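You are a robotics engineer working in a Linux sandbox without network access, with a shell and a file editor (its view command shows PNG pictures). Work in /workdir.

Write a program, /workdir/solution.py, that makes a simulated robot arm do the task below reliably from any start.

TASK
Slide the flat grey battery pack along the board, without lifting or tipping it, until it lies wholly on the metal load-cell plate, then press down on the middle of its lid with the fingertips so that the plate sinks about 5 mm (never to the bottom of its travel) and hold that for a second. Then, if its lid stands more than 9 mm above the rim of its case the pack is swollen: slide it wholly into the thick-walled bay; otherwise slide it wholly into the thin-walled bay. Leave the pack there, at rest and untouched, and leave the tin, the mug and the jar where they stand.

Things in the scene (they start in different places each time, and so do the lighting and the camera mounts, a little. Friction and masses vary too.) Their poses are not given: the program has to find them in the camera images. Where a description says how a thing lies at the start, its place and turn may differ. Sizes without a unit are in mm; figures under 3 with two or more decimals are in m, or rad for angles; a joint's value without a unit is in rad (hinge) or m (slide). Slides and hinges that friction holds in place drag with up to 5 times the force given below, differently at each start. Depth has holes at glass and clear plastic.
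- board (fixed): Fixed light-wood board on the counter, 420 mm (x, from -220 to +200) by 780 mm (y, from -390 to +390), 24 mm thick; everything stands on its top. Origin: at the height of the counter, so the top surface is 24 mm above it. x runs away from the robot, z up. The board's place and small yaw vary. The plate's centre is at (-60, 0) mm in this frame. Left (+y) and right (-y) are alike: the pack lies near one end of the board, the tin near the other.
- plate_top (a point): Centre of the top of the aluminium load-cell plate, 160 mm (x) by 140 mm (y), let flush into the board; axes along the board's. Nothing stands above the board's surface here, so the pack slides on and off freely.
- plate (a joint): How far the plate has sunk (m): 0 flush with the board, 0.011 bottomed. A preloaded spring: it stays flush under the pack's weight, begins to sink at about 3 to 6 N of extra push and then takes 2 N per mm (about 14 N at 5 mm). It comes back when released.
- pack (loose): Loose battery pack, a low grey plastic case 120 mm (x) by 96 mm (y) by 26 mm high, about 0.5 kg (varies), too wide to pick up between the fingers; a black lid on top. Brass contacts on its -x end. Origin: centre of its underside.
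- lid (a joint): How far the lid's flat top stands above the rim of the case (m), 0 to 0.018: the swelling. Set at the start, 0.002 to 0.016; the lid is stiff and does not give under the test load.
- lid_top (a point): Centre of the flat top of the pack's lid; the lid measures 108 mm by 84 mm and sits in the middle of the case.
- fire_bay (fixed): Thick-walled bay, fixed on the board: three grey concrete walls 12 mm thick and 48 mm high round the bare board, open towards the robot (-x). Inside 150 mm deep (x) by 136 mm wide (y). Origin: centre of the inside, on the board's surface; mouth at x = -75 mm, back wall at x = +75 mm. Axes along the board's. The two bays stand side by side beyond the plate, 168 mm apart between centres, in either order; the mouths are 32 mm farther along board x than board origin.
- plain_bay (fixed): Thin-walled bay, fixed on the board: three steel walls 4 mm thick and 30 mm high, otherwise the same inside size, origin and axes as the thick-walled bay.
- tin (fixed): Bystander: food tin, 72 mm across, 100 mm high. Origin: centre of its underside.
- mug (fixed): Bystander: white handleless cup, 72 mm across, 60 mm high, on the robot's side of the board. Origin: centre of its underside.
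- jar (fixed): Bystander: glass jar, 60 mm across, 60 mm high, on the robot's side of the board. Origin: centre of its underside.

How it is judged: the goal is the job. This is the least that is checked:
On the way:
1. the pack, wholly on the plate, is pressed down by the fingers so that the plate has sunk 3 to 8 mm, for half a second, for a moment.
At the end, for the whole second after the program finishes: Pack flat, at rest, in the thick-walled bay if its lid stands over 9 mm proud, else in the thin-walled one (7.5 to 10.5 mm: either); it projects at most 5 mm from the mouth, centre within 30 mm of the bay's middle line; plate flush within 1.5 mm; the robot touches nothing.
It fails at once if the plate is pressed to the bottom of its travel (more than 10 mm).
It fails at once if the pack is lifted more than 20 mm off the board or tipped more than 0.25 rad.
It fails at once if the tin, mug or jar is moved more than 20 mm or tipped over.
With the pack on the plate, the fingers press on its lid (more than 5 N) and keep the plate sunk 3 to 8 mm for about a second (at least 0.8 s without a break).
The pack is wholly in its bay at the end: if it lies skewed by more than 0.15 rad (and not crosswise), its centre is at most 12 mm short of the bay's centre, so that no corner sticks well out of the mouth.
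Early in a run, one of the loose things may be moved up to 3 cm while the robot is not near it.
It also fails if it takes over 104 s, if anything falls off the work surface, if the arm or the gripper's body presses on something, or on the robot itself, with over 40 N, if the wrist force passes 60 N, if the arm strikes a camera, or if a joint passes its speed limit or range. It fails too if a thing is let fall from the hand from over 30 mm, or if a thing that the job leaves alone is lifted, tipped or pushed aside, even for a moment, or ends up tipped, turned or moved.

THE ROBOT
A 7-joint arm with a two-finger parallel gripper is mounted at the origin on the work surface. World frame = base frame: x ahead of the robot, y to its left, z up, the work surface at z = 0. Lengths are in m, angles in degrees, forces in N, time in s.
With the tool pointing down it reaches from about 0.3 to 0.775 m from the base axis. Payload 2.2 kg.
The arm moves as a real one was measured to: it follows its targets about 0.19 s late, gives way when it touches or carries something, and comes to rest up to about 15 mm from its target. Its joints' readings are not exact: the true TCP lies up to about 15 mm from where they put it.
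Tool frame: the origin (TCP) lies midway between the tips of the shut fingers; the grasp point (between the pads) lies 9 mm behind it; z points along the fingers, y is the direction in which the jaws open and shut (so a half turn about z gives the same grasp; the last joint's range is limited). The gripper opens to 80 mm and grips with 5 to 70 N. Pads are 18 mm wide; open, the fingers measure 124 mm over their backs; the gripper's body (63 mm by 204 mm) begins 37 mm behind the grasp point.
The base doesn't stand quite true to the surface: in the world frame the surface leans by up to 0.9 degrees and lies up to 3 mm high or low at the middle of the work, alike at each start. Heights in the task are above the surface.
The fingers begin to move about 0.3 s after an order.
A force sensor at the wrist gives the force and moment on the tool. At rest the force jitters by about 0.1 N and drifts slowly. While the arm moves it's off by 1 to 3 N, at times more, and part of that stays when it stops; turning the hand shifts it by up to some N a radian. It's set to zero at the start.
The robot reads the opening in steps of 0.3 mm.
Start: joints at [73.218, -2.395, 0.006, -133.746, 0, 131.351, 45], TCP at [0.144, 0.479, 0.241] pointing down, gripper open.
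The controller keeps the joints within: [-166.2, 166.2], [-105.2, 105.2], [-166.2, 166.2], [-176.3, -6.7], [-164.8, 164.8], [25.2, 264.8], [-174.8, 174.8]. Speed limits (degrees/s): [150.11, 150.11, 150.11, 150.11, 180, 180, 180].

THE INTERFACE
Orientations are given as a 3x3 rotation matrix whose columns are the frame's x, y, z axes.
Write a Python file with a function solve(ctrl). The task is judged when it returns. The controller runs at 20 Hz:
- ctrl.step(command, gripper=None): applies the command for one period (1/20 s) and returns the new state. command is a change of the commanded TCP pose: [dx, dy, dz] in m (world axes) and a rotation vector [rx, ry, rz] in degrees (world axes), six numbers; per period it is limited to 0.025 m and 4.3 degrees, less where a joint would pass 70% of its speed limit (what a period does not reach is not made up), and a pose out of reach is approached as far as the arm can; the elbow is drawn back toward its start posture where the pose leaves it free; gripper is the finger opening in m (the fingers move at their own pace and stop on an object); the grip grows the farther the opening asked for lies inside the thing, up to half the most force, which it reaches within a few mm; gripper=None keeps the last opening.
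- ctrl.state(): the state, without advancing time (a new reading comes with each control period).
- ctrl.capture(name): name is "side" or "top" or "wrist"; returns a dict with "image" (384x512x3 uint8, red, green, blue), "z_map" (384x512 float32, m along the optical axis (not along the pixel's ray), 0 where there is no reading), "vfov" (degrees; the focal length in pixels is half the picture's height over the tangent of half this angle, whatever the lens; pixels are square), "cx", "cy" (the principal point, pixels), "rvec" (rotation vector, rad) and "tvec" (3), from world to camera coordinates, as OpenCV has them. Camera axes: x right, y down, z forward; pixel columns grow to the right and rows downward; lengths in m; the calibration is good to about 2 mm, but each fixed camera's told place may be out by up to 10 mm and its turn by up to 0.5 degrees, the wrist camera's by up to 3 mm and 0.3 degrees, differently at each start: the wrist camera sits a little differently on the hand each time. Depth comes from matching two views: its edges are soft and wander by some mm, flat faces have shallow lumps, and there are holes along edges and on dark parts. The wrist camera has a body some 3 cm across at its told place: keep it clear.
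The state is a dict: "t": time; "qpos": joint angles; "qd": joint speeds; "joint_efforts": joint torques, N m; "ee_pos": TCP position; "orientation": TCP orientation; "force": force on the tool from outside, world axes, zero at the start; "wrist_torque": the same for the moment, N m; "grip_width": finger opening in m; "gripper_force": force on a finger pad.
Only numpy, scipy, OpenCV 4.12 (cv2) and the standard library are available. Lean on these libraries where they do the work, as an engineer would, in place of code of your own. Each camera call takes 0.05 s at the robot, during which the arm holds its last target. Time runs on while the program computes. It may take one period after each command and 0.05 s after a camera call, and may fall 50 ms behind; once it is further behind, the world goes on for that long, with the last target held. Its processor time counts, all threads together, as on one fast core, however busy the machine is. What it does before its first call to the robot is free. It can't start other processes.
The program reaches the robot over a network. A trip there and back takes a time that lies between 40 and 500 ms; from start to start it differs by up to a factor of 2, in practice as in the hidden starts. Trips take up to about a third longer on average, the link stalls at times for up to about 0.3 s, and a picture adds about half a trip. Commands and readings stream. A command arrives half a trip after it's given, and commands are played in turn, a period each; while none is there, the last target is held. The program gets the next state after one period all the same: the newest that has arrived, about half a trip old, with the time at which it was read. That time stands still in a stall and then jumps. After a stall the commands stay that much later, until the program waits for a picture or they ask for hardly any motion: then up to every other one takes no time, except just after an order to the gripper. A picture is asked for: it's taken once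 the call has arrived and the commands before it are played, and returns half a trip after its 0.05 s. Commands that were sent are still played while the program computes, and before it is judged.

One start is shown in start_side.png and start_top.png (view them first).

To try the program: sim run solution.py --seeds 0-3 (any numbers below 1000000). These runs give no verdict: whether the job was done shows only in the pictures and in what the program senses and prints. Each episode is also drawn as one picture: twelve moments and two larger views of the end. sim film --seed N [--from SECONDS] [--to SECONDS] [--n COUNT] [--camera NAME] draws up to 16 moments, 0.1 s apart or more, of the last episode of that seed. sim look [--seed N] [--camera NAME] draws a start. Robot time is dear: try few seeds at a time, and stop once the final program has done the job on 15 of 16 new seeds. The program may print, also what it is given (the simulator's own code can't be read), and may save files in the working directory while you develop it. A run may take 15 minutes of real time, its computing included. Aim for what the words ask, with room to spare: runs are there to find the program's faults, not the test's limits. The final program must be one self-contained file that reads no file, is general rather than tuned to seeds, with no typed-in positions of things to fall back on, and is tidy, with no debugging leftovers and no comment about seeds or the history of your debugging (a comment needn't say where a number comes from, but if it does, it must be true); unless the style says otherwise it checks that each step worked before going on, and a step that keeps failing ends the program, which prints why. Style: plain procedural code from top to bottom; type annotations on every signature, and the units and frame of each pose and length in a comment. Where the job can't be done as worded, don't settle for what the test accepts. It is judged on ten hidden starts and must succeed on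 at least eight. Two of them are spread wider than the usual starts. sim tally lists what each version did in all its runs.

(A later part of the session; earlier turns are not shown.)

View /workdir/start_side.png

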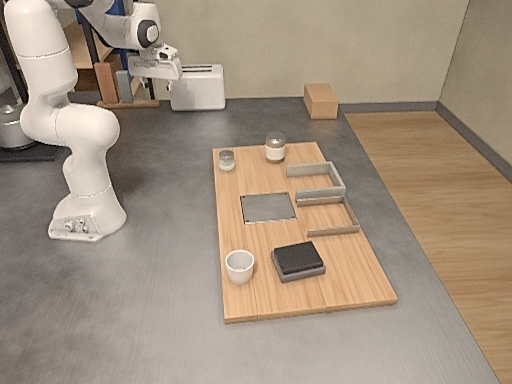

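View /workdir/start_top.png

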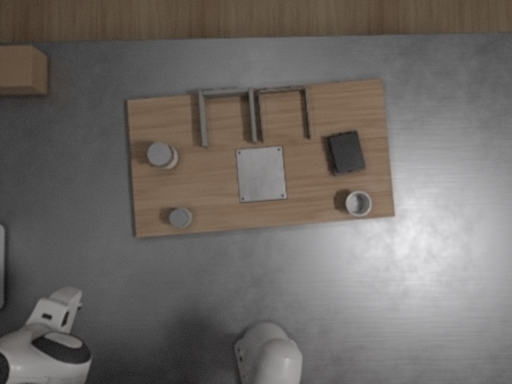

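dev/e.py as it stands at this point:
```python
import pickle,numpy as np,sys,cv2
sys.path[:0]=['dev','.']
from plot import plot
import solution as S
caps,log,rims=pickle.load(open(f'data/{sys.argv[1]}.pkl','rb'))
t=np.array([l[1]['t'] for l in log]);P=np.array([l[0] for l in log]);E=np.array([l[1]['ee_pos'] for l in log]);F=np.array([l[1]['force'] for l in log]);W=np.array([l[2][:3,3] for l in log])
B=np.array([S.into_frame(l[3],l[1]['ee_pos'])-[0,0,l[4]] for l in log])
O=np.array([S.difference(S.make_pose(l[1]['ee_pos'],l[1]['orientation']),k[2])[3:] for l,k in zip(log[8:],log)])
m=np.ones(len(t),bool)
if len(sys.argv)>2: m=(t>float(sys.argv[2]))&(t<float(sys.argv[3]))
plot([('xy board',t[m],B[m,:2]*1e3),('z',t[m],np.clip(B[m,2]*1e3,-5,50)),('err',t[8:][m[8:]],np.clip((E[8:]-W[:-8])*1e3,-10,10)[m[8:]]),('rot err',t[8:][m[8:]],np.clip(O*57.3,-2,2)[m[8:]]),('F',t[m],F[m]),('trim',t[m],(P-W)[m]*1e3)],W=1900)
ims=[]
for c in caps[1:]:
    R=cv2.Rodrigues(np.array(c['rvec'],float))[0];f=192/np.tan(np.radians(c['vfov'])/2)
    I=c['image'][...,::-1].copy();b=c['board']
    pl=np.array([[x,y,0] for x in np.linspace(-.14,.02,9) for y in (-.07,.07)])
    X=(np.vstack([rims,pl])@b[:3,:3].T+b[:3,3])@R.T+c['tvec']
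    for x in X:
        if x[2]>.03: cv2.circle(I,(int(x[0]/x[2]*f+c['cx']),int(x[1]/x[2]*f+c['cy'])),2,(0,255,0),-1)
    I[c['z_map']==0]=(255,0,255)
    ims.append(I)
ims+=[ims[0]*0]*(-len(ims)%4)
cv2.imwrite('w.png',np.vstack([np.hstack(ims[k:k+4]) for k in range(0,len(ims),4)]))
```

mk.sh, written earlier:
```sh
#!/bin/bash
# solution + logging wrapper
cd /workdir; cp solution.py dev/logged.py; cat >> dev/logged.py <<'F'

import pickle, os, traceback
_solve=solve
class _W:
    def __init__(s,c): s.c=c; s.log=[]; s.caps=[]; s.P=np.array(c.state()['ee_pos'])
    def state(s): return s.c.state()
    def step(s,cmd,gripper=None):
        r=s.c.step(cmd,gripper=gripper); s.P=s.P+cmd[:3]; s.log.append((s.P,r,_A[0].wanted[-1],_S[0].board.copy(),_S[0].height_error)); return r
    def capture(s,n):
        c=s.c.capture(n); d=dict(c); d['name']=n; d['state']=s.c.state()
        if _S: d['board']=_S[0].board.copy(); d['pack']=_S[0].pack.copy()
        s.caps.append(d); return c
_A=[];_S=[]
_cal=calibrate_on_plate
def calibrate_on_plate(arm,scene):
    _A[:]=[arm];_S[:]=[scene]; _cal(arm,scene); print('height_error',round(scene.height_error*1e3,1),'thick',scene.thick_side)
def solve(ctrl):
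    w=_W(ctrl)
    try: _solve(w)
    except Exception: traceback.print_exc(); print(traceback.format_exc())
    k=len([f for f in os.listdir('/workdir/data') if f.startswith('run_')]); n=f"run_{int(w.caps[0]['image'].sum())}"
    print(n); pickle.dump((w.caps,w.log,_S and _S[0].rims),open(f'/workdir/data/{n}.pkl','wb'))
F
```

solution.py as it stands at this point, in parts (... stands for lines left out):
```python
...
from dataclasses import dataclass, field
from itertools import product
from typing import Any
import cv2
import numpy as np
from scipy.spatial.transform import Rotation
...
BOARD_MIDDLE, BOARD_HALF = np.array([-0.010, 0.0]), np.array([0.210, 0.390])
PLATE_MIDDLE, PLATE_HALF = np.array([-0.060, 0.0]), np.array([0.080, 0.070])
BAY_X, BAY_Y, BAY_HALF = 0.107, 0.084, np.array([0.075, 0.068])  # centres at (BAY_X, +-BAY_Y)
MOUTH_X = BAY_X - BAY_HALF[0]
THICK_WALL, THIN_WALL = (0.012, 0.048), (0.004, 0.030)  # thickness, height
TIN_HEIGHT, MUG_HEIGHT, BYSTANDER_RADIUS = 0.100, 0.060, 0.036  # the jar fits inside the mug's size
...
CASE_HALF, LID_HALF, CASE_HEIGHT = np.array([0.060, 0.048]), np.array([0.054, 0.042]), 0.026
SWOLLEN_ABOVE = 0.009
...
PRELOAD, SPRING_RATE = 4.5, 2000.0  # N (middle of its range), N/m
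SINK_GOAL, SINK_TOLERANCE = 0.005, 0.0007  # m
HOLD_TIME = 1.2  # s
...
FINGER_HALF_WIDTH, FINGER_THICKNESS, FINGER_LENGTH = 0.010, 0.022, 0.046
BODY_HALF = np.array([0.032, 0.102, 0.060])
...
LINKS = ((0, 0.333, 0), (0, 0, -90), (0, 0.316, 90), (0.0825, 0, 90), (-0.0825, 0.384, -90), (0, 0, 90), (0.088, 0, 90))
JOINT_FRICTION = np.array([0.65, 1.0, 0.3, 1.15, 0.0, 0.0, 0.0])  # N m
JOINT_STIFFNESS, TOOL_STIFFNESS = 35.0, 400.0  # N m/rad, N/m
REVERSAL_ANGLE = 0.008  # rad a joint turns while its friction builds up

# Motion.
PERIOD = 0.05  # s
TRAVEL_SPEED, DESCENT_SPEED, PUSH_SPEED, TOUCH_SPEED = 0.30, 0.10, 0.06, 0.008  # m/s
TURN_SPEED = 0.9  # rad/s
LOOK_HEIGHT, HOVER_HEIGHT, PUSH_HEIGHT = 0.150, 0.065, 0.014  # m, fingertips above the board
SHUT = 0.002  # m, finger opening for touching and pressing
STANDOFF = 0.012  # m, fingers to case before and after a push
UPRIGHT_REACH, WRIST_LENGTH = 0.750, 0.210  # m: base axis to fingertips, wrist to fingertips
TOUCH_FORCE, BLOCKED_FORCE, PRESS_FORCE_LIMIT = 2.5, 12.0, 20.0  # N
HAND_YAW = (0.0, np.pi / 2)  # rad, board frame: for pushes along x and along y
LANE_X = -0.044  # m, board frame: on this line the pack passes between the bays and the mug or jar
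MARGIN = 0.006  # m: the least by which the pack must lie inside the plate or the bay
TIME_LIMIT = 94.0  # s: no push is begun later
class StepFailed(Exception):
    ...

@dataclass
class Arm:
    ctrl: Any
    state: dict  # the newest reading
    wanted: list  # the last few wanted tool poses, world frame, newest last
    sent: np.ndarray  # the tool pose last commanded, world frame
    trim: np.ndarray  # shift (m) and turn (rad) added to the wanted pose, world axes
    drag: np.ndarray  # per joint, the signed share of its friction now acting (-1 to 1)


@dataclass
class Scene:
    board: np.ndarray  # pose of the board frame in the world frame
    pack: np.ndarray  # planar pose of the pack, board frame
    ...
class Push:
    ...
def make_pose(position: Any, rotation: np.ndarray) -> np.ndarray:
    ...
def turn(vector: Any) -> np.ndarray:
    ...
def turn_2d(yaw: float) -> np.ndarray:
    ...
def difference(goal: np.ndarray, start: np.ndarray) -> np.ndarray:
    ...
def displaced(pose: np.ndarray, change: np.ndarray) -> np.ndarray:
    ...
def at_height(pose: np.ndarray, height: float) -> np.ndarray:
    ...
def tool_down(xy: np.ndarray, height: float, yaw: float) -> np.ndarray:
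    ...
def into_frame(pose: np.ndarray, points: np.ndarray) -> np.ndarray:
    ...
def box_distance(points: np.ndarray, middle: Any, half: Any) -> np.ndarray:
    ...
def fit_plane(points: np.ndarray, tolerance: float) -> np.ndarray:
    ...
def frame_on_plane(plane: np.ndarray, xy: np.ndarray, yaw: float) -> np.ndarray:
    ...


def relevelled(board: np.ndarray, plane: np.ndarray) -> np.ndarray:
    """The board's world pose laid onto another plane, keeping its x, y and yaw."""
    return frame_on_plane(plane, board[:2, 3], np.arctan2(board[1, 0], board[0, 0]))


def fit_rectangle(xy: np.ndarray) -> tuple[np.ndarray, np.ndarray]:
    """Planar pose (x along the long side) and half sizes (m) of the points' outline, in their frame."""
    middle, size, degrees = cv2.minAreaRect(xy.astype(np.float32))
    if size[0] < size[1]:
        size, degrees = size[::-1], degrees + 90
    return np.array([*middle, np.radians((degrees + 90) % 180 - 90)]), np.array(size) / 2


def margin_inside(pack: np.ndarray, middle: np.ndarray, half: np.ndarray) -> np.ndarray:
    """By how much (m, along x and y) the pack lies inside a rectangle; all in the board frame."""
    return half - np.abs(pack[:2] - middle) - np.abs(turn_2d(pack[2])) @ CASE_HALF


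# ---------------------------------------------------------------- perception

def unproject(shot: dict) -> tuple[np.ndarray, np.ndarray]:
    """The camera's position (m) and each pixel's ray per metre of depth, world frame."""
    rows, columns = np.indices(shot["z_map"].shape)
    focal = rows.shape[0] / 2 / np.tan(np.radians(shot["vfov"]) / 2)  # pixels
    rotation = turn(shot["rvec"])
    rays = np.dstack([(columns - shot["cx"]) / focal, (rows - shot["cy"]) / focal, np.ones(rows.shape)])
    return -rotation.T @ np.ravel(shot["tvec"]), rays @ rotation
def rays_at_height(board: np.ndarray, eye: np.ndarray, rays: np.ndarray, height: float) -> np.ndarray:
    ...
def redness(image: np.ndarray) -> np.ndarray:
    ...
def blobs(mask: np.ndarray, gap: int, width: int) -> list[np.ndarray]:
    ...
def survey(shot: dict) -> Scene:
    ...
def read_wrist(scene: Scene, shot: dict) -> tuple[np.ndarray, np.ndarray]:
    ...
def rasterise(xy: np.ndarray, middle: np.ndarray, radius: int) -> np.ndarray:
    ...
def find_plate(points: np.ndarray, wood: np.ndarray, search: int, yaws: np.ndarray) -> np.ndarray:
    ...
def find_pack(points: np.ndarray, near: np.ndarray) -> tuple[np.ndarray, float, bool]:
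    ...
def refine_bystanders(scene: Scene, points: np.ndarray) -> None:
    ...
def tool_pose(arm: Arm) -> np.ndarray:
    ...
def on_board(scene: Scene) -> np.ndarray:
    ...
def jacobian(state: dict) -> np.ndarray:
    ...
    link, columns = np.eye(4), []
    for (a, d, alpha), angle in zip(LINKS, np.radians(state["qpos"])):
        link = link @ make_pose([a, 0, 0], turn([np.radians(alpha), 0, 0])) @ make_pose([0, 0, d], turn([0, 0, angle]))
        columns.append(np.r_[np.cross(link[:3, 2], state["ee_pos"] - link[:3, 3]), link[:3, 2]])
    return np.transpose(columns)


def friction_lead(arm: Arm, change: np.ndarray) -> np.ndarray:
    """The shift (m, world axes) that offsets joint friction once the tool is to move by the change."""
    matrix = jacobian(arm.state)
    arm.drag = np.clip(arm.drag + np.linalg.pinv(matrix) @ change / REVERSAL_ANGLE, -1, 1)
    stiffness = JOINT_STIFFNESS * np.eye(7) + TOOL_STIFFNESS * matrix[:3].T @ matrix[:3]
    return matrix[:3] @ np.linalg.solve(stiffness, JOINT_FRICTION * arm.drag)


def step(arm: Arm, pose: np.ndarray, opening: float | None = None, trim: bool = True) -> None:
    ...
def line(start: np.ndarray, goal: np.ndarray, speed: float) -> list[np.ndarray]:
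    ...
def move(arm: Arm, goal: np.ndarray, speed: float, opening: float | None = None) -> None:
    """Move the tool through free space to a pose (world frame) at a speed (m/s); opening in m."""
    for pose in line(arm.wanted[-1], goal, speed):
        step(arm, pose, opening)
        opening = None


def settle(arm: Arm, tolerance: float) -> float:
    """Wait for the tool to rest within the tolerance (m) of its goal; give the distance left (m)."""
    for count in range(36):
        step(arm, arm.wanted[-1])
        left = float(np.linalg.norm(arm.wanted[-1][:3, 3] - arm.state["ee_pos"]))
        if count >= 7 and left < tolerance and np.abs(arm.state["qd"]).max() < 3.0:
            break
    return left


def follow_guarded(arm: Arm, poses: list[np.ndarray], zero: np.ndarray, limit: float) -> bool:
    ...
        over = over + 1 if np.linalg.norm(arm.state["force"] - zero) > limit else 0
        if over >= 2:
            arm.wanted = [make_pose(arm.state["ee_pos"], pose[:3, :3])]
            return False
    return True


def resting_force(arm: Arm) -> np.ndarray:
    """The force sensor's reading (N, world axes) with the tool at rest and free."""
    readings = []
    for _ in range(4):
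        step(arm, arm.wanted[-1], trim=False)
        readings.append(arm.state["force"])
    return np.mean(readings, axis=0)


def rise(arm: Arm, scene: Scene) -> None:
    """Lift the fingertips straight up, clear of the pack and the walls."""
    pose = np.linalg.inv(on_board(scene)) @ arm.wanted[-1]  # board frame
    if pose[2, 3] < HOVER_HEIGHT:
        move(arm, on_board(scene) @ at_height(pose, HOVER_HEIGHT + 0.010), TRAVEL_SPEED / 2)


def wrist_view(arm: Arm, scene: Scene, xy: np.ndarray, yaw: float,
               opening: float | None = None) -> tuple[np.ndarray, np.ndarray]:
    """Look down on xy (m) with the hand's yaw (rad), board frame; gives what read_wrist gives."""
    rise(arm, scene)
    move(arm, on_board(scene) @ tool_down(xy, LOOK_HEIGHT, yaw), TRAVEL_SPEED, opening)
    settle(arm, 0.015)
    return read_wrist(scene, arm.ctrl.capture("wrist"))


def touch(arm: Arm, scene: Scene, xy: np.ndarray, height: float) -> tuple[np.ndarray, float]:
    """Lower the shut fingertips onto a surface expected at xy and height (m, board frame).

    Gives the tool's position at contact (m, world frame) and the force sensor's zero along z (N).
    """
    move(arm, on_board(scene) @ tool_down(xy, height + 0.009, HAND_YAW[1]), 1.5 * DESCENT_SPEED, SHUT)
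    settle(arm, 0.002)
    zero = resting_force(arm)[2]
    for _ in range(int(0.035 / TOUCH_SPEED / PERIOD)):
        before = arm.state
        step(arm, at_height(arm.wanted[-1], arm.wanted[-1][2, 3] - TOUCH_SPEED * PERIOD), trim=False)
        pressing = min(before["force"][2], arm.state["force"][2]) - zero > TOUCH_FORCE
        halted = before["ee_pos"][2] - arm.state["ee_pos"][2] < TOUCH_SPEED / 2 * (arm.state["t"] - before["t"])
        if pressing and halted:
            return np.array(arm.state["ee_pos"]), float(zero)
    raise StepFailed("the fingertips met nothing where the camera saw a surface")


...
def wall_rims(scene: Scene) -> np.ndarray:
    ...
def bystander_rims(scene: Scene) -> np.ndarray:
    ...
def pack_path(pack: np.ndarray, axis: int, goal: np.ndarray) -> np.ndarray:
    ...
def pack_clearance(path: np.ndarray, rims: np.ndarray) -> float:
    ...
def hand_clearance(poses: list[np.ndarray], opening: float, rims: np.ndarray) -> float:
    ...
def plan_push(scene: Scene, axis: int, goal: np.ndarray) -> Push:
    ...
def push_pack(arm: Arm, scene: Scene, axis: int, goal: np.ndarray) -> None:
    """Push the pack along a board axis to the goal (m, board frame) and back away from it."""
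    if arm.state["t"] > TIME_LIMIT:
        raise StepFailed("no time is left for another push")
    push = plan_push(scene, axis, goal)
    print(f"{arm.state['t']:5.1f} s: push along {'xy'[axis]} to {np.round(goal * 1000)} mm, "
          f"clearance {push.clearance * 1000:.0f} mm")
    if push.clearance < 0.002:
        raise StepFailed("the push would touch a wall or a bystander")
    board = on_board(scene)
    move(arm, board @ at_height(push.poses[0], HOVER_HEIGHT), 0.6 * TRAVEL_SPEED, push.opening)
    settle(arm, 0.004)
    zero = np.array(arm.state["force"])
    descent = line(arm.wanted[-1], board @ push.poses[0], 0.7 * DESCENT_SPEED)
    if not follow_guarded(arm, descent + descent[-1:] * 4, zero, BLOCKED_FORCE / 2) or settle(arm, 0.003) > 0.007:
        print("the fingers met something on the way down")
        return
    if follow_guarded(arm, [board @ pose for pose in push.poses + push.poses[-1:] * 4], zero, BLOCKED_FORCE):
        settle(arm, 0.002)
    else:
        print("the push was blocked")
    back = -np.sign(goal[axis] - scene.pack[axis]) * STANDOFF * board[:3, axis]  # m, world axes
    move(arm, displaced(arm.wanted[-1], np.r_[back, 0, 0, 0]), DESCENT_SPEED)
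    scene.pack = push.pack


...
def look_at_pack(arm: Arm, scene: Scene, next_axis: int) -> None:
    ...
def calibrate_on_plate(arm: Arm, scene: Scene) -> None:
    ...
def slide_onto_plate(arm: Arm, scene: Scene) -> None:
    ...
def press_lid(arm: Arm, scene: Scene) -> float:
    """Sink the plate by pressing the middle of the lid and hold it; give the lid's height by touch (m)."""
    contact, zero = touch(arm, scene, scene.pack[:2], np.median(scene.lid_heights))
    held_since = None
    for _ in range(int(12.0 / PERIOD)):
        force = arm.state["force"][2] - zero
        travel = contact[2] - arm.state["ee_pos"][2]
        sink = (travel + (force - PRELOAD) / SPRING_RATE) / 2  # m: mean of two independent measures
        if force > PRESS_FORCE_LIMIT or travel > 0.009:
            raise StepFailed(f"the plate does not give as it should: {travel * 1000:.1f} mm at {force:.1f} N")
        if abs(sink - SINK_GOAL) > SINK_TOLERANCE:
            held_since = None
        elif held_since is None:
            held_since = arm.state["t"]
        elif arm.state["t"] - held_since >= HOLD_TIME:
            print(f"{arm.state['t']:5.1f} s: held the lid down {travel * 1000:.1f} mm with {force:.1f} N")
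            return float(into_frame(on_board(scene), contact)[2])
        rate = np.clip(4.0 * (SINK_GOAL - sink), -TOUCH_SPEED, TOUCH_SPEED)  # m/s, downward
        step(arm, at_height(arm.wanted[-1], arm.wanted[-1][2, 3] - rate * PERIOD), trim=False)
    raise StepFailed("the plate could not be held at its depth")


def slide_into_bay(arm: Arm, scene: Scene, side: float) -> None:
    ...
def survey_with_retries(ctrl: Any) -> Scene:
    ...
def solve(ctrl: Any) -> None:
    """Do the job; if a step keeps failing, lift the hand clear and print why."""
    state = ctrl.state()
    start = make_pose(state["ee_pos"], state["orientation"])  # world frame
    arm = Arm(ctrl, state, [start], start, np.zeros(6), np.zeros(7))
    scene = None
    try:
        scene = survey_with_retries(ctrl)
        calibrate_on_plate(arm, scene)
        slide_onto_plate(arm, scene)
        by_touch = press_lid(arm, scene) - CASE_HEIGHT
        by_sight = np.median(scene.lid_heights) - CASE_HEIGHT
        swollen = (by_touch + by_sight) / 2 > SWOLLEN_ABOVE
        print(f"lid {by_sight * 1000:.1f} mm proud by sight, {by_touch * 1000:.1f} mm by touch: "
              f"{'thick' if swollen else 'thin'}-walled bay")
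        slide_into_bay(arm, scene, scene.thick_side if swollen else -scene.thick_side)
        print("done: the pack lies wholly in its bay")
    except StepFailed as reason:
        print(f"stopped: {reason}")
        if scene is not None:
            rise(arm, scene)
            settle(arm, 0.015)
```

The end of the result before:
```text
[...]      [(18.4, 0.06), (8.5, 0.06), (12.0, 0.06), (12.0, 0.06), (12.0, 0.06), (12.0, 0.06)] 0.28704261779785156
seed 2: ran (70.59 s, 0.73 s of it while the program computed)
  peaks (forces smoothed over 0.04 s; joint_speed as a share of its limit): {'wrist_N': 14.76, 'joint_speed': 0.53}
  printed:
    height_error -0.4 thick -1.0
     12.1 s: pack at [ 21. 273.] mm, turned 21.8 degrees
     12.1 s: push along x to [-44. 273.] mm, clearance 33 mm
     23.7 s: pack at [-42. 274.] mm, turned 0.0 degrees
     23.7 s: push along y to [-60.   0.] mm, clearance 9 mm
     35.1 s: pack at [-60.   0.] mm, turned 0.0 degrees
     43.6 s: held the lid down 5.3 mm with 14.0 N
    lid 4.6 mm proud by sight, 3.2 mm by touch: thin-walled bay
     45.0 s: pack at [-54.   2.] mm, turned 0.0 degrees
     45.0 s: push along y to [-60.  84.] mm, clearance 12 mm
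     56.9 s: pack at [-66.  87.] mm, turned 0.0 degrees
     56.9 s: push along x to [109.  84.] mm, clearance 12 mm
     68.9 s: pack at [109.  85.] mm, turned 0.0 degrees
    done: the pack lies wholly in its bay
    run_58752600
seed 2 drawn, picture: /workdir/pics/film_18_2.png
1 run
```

```bash
cd /workdir; python3 dev/e.py run_58752600
```

View /workdir/m.png

View /workdir/w.png

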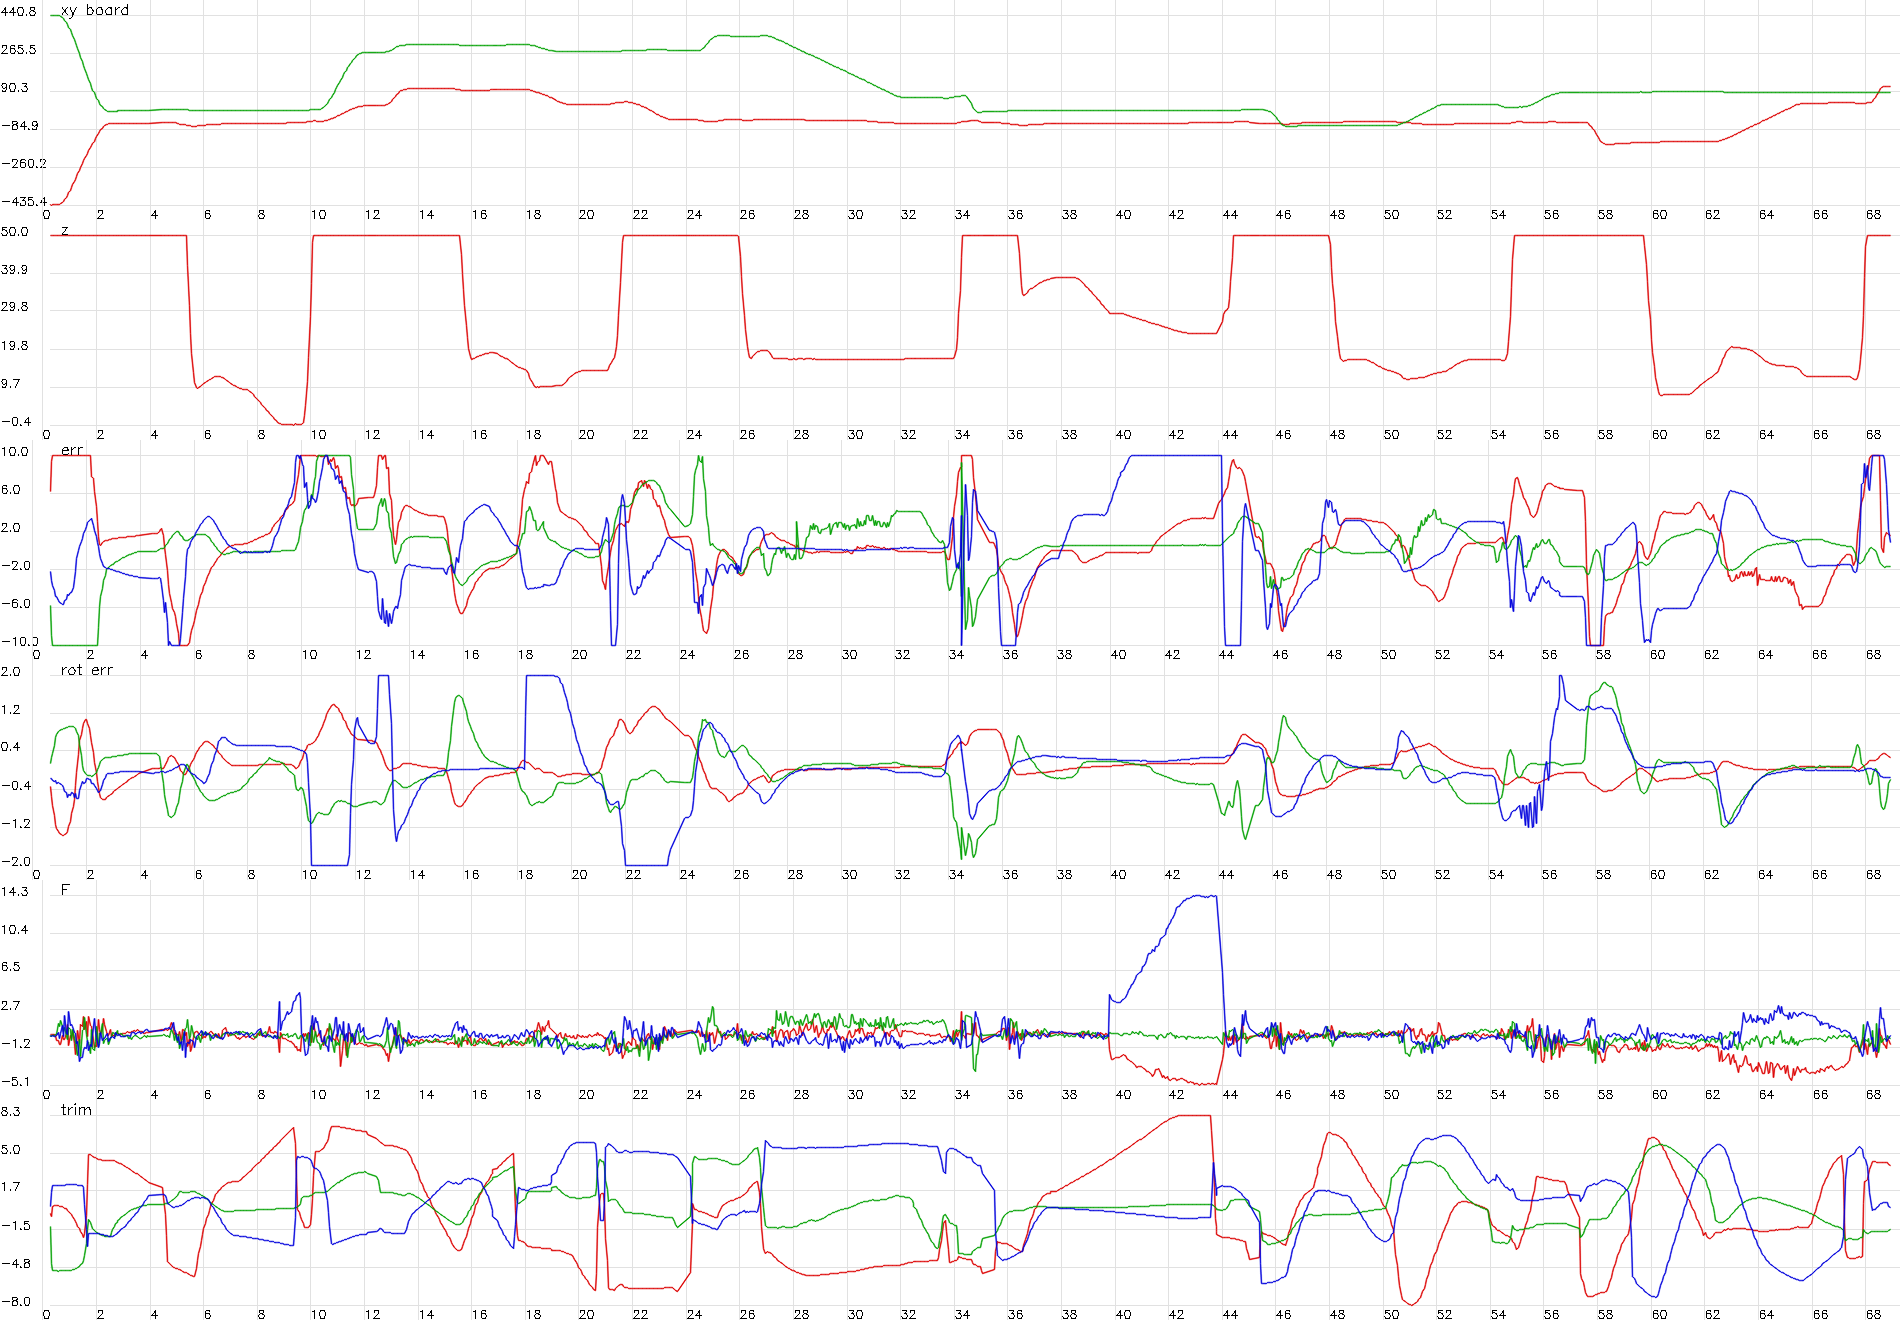

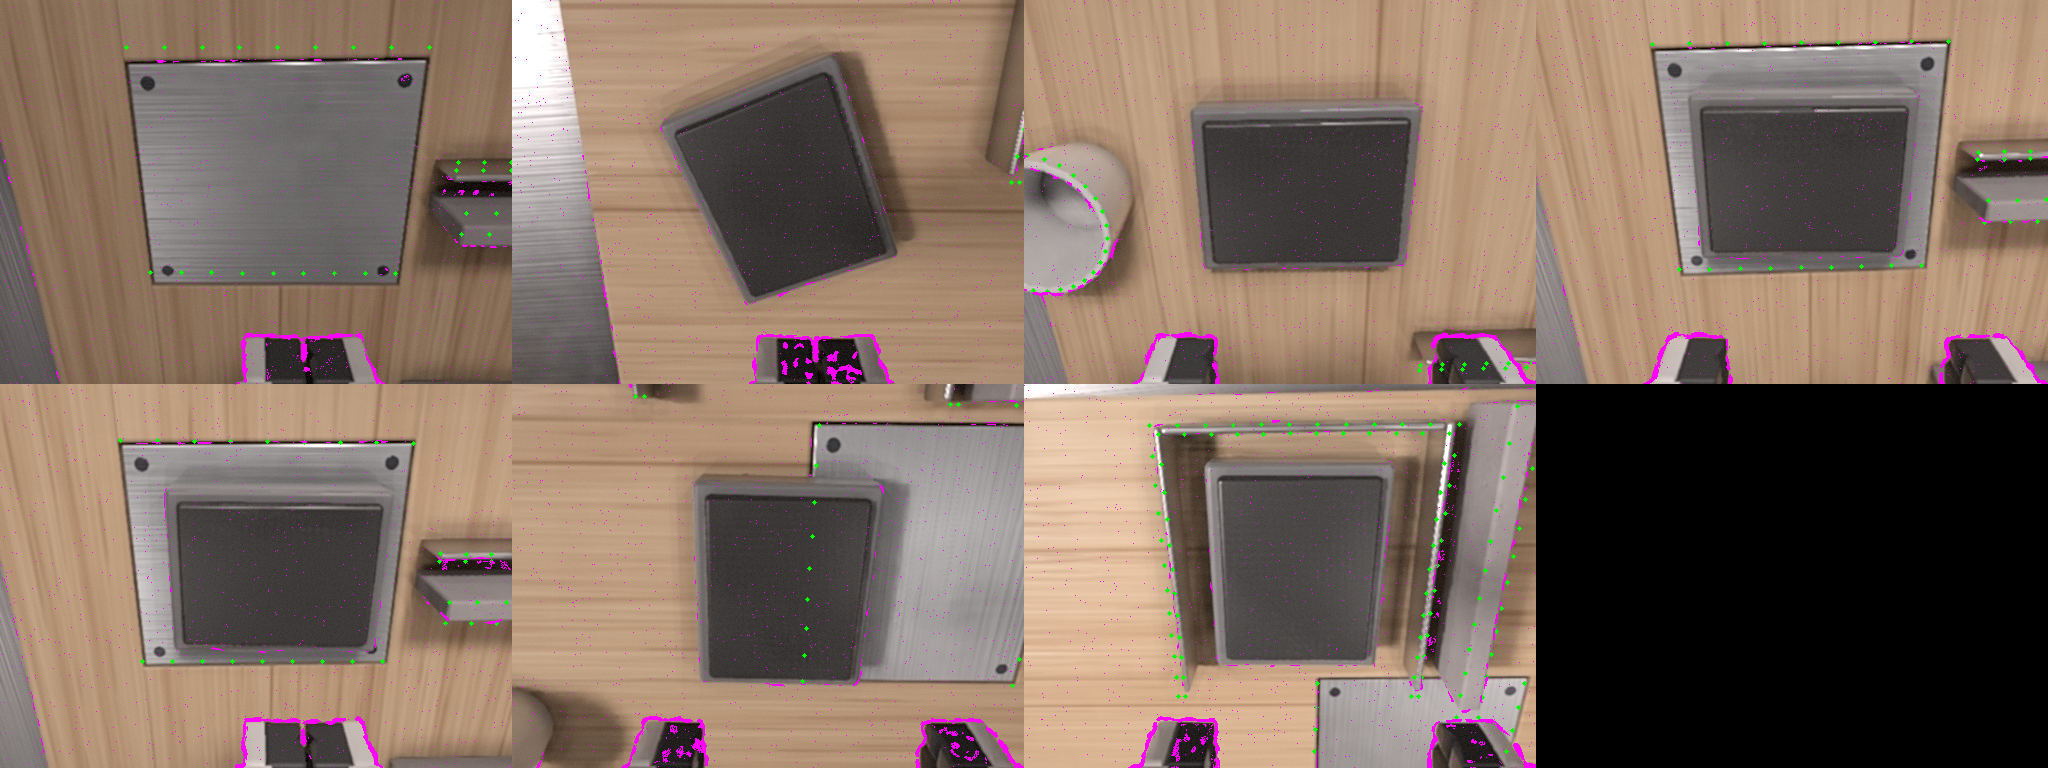

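```bash
cd /workdir; cat > dev/edit2.py <<'E'
s=open('solution.py').read()
def rep(a,b):
    global s
    assert s.count(a)==1,(s.count(a),a)
    s=s.replace(a,b)
a=s.index("def friction_lead");b=s.index("def line(")
s=s[:a]+'''def step(arm: Arm, pose: np.ndarray, opening: float | None = None) -> None:
    """Command a tool pose (world frame), corrected by the lead and the trim, and a finger opening (m)."""
    arm.wanted = arm.wanted[-16:] + [pose]
    target = displaced(pose, arm.trim + np.r_[arm.lead, 0, 0, 0])
    change = difference(target, arm.sent)
    arm.state = arm.ctrl.step(np.r_[change[:3], np.degrees(change[3:])], gripper=opening)
    arm.sent = target


def update_lead(arm: Arm, pose: np.ndarray) -> None:
    """Set the lead that offsets the joints' friction as the tool goes on to the pose (world frame)."""
    matrix = jacobian(arm.state)
    joint_turns = np.linalg.pinv(matrix) @ difference(pose, arm.wanted[-1])  # rad
    arm.drag = np.clip(arm.drag + joint_turns / REVERSAL_ANGLE, -1, 1)
    stiffness = JOINT_STIFFNESS * np.eye(7) + TOOL_STIFFNESS * matrix[:3].T @ matrix[:3]
    arm.lead = matrix[:3] @ np.linalg.solve(stiffness, JOINT_FRICTION * arm.drag)


def update_trim(arm: Arm) -> None:
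    """Integrate the tracking error, taken to the nearest recent pose so that delay does not count."""
    now = tool_pose(arm)
    nearest = min(arm.wanted[:-3] or arm.wanted, key=lambda past: np.linalg.norm(past[:3, 3] - now[:3, 3]))
    limit = np.repeat([0.015, 0.04], 3)  # m, rad
    arm.trim = np.clip(arm.trim + 0.06 * difference(nearest, now), -limit, limit)


'''+s[b:]
rep('''    trim: np.ndarray  # shift (m) and turn (rad) added to the wanted pose, world axes
''','''    trim: np.ndarray  # shift (m) and turn (rad) that cancel the error seen while pushing, world axes
    lead: np.ndarray  # shift (m) that offsets the joints' friction, world axes
''')
rep("start, np.zeros(6), np.zeros(7))","start, np.zeros(6), np.zeros(3), np.zeros(7))")
rep('''        step(arm, pose, opening)
''','''        arm.trim = 0.8 * arm.trim
        update_lead(arm, pose)
        step(arm, pose, opening)
''')
a=s.index("def settle");b=s.index("def resting_force")
s=s[:a]+'''def settle(arm: Arm) -> None:
    """Wait for the arm to come to rest."""
    for count in range(30):
        step(arm, arm.wanted[-1])
        if count >= 8 and np.abs(arm.state["qd"]).max() < 2.0:  # degrees/s
            return


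def follow_guarded(arm: Arm, poses: list[np.ndarray], zero: np.ndarray, limit: float, trim: bool) -> bool:
    """Follow tool poses (world frame); stop and give False if the force less zero passes the limit (N)."""
    over, read_at = 0, None
    for pose in poses:
        if trim and arm.state["t"] != read_at:
            update_trim(arm)
        read_at = arm.state["t"]
        update_lead(arm, pose)
        step(arm, pose)
        over = over + 1 if np.linalg.norm(arm.state["force"] - zero) > limit else 0
        if over >= 2:
            arm.wanted = [make_pose(arm.state["ee_pos"], pose[:3, :3])]
            return False
    return True


'''+s[b:]
s=s.replace(", trim=False)",")").replace("settle(arm, 0.015)","settle(arm)")
rep('''SHUT)
    settle(arm, 0.002)
    zero = resting_force(arm)[2]
''','''SHUT)
    settle(arm)
    zero = resting_force(arm)
''')
rep("tuple[np.ndarray, float]:\n    \"\"\"Lower","tuple[np.ndarray, np.ndarray]:\n    \"\"\"Lower")
rep("zero along z (N)","zero (N, world axes)")
rep('arm.state["force"][2]) - zero > TOUCH','arm.state["force"][2]) - zero[2] > TOUCH')
rep("float(zero)","zero")
rep("height + 0.009, HAND_YAW[1]), 1.5 * DESCENT_SPEED","height + 0.012, HAND_YAW[1]), 2 * DESCENT_SPEED")
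rep("= 0.30, 0.10, 0.06, 0.008","= 0.30, 0.05, 0.06, 0.008")
rep("STANDOFF = 0.012","STANDOFF = 0.015")
a=s.index("    settle(arm, 0.004)");b=s.index("    back = ")
s=s[:a]+'''    settle(arm)
    zero = np.array(arm.state["force"])
    poses = [board @ pose for pose in push.poses]  # world frame
    descent = line(arm.wanted[-1], poses[0], DESCENT_SPEED) + poses[:1] * 9
    free = follow_guarded(arm, descent, zero, BLOCKED_FORCE / 2, trim=False)
    if not free or arm.state["ee_pos"][2] > poses[0][2, 3] + 0.009:
        print("the fingers met something on the way down")
        return
    if not follow_guarded(arm, poses + poses[-1:] * 30, zero, BLOCKED_FORCE, trim=True):
        print("the push was blocked")
'''+s[b:]
rep("0.6 * TRAVEL_SPEED","TRAVEL_SPEED / 2")
rep('''        force = arm.state["force"][2] - zero
''','''        *sideways, force = arm.state["force"] - zero  # N, world axes
''')
rep('''        step(arm, at_height(arm.wanted[-1], arm.wanted[-1][2, 3] - rate * PERIOD))
''','''        give = np.clip(0.002 * np.array(sideways), -TOUCH_SPEED, TOUCH_SPEED)  # m/s, so as not to drag the pack
        step(arm, displaced(arm.wanted[-1], np.r_[give, -rate, 0, 0, 0] * PERIOD))
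''')
open('solution.py','w').write(s)
E
python3 dev/edit2.py; dev/mk.sh; cat > dev/pl.py <<'E'
import pickle,numpy as np,sys,glob
sys.path[:0]=['.']
import solution as S
for fn in glob.glob('data/run_*'):
    caps,log,_=pickle.load(open(fn,'rb'));sc=S.survey(caps[0]);p,w=S.read_wrist(sc,caps[1]);m=S.box_distance(p[:,:2],S.PLATE_MIDDLE,S.PLATE_HALF)<-.025
    print(fn,'empty plate above wood',np.median(p[m&~w,2])*1e3)
E
python3 dev/pl.py; sim run dev/logged.py --seeds 2;  python3 dev/e.py run_58752600
```

View /workdir/m.png

```text
data/run_65664771.pkl empty plate above wood 0.11097436024210629
data/run_58752600.pkl empty plate above wood 0.1347385520890572
data/run_68771829.pkl empty plate above wood 0.08228241382547526
data/run_71316258.pkl empty plate above wood 0.10093600841202562
seed 2: ran (64.11 s, 0.78 s of it while the program computed)
  peaks (forces smoothed over 0.04 s; joint_speed as a share of its limit): {'wrist_N': 13.83, 'joint_speed': 0.54}
  printed:
    height_error -1.8 thick -1.0
     12.1 s: pack at [ 21. 273.] mm, turned 22.6 degrees
     12.1 s: push along x to [-44. 273.] mm, clearance 33 mm
     21.7 s: pack at [-41. 273.] mm, turned 0.0 degrees
     21.7 s: push along y to [-60.   0.] mm, clearance 10 mm
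     33.3 s: pack at [-62.   1.] mm, turned 0.0 degrees
     41.4 s: held the lid down 5.3 mm with 13.5 N
    lid 4.6 mm proud by sight, 4.9 mm by touch: thin-walled bay
     42.7 s: pack at [-63.   2.] mm, turned 0.0 degrees
     42.7 s: push along y to [-60.  84.] mm, clearance 12 mm
     52.3 s: pack at [-63.  85.] mm, turned 0.0 degrees
     52.3 s: push along x to [109.  84.] mm, clearance 12 mm
     62.4 s: pack at [109.  82.] mm, turned 0.0 degrees
    done: the pack lies wholly in its bay
    run_58752600
seed 2 drawn, picture: /workdir/pics/film_19_2.png
1 run
```

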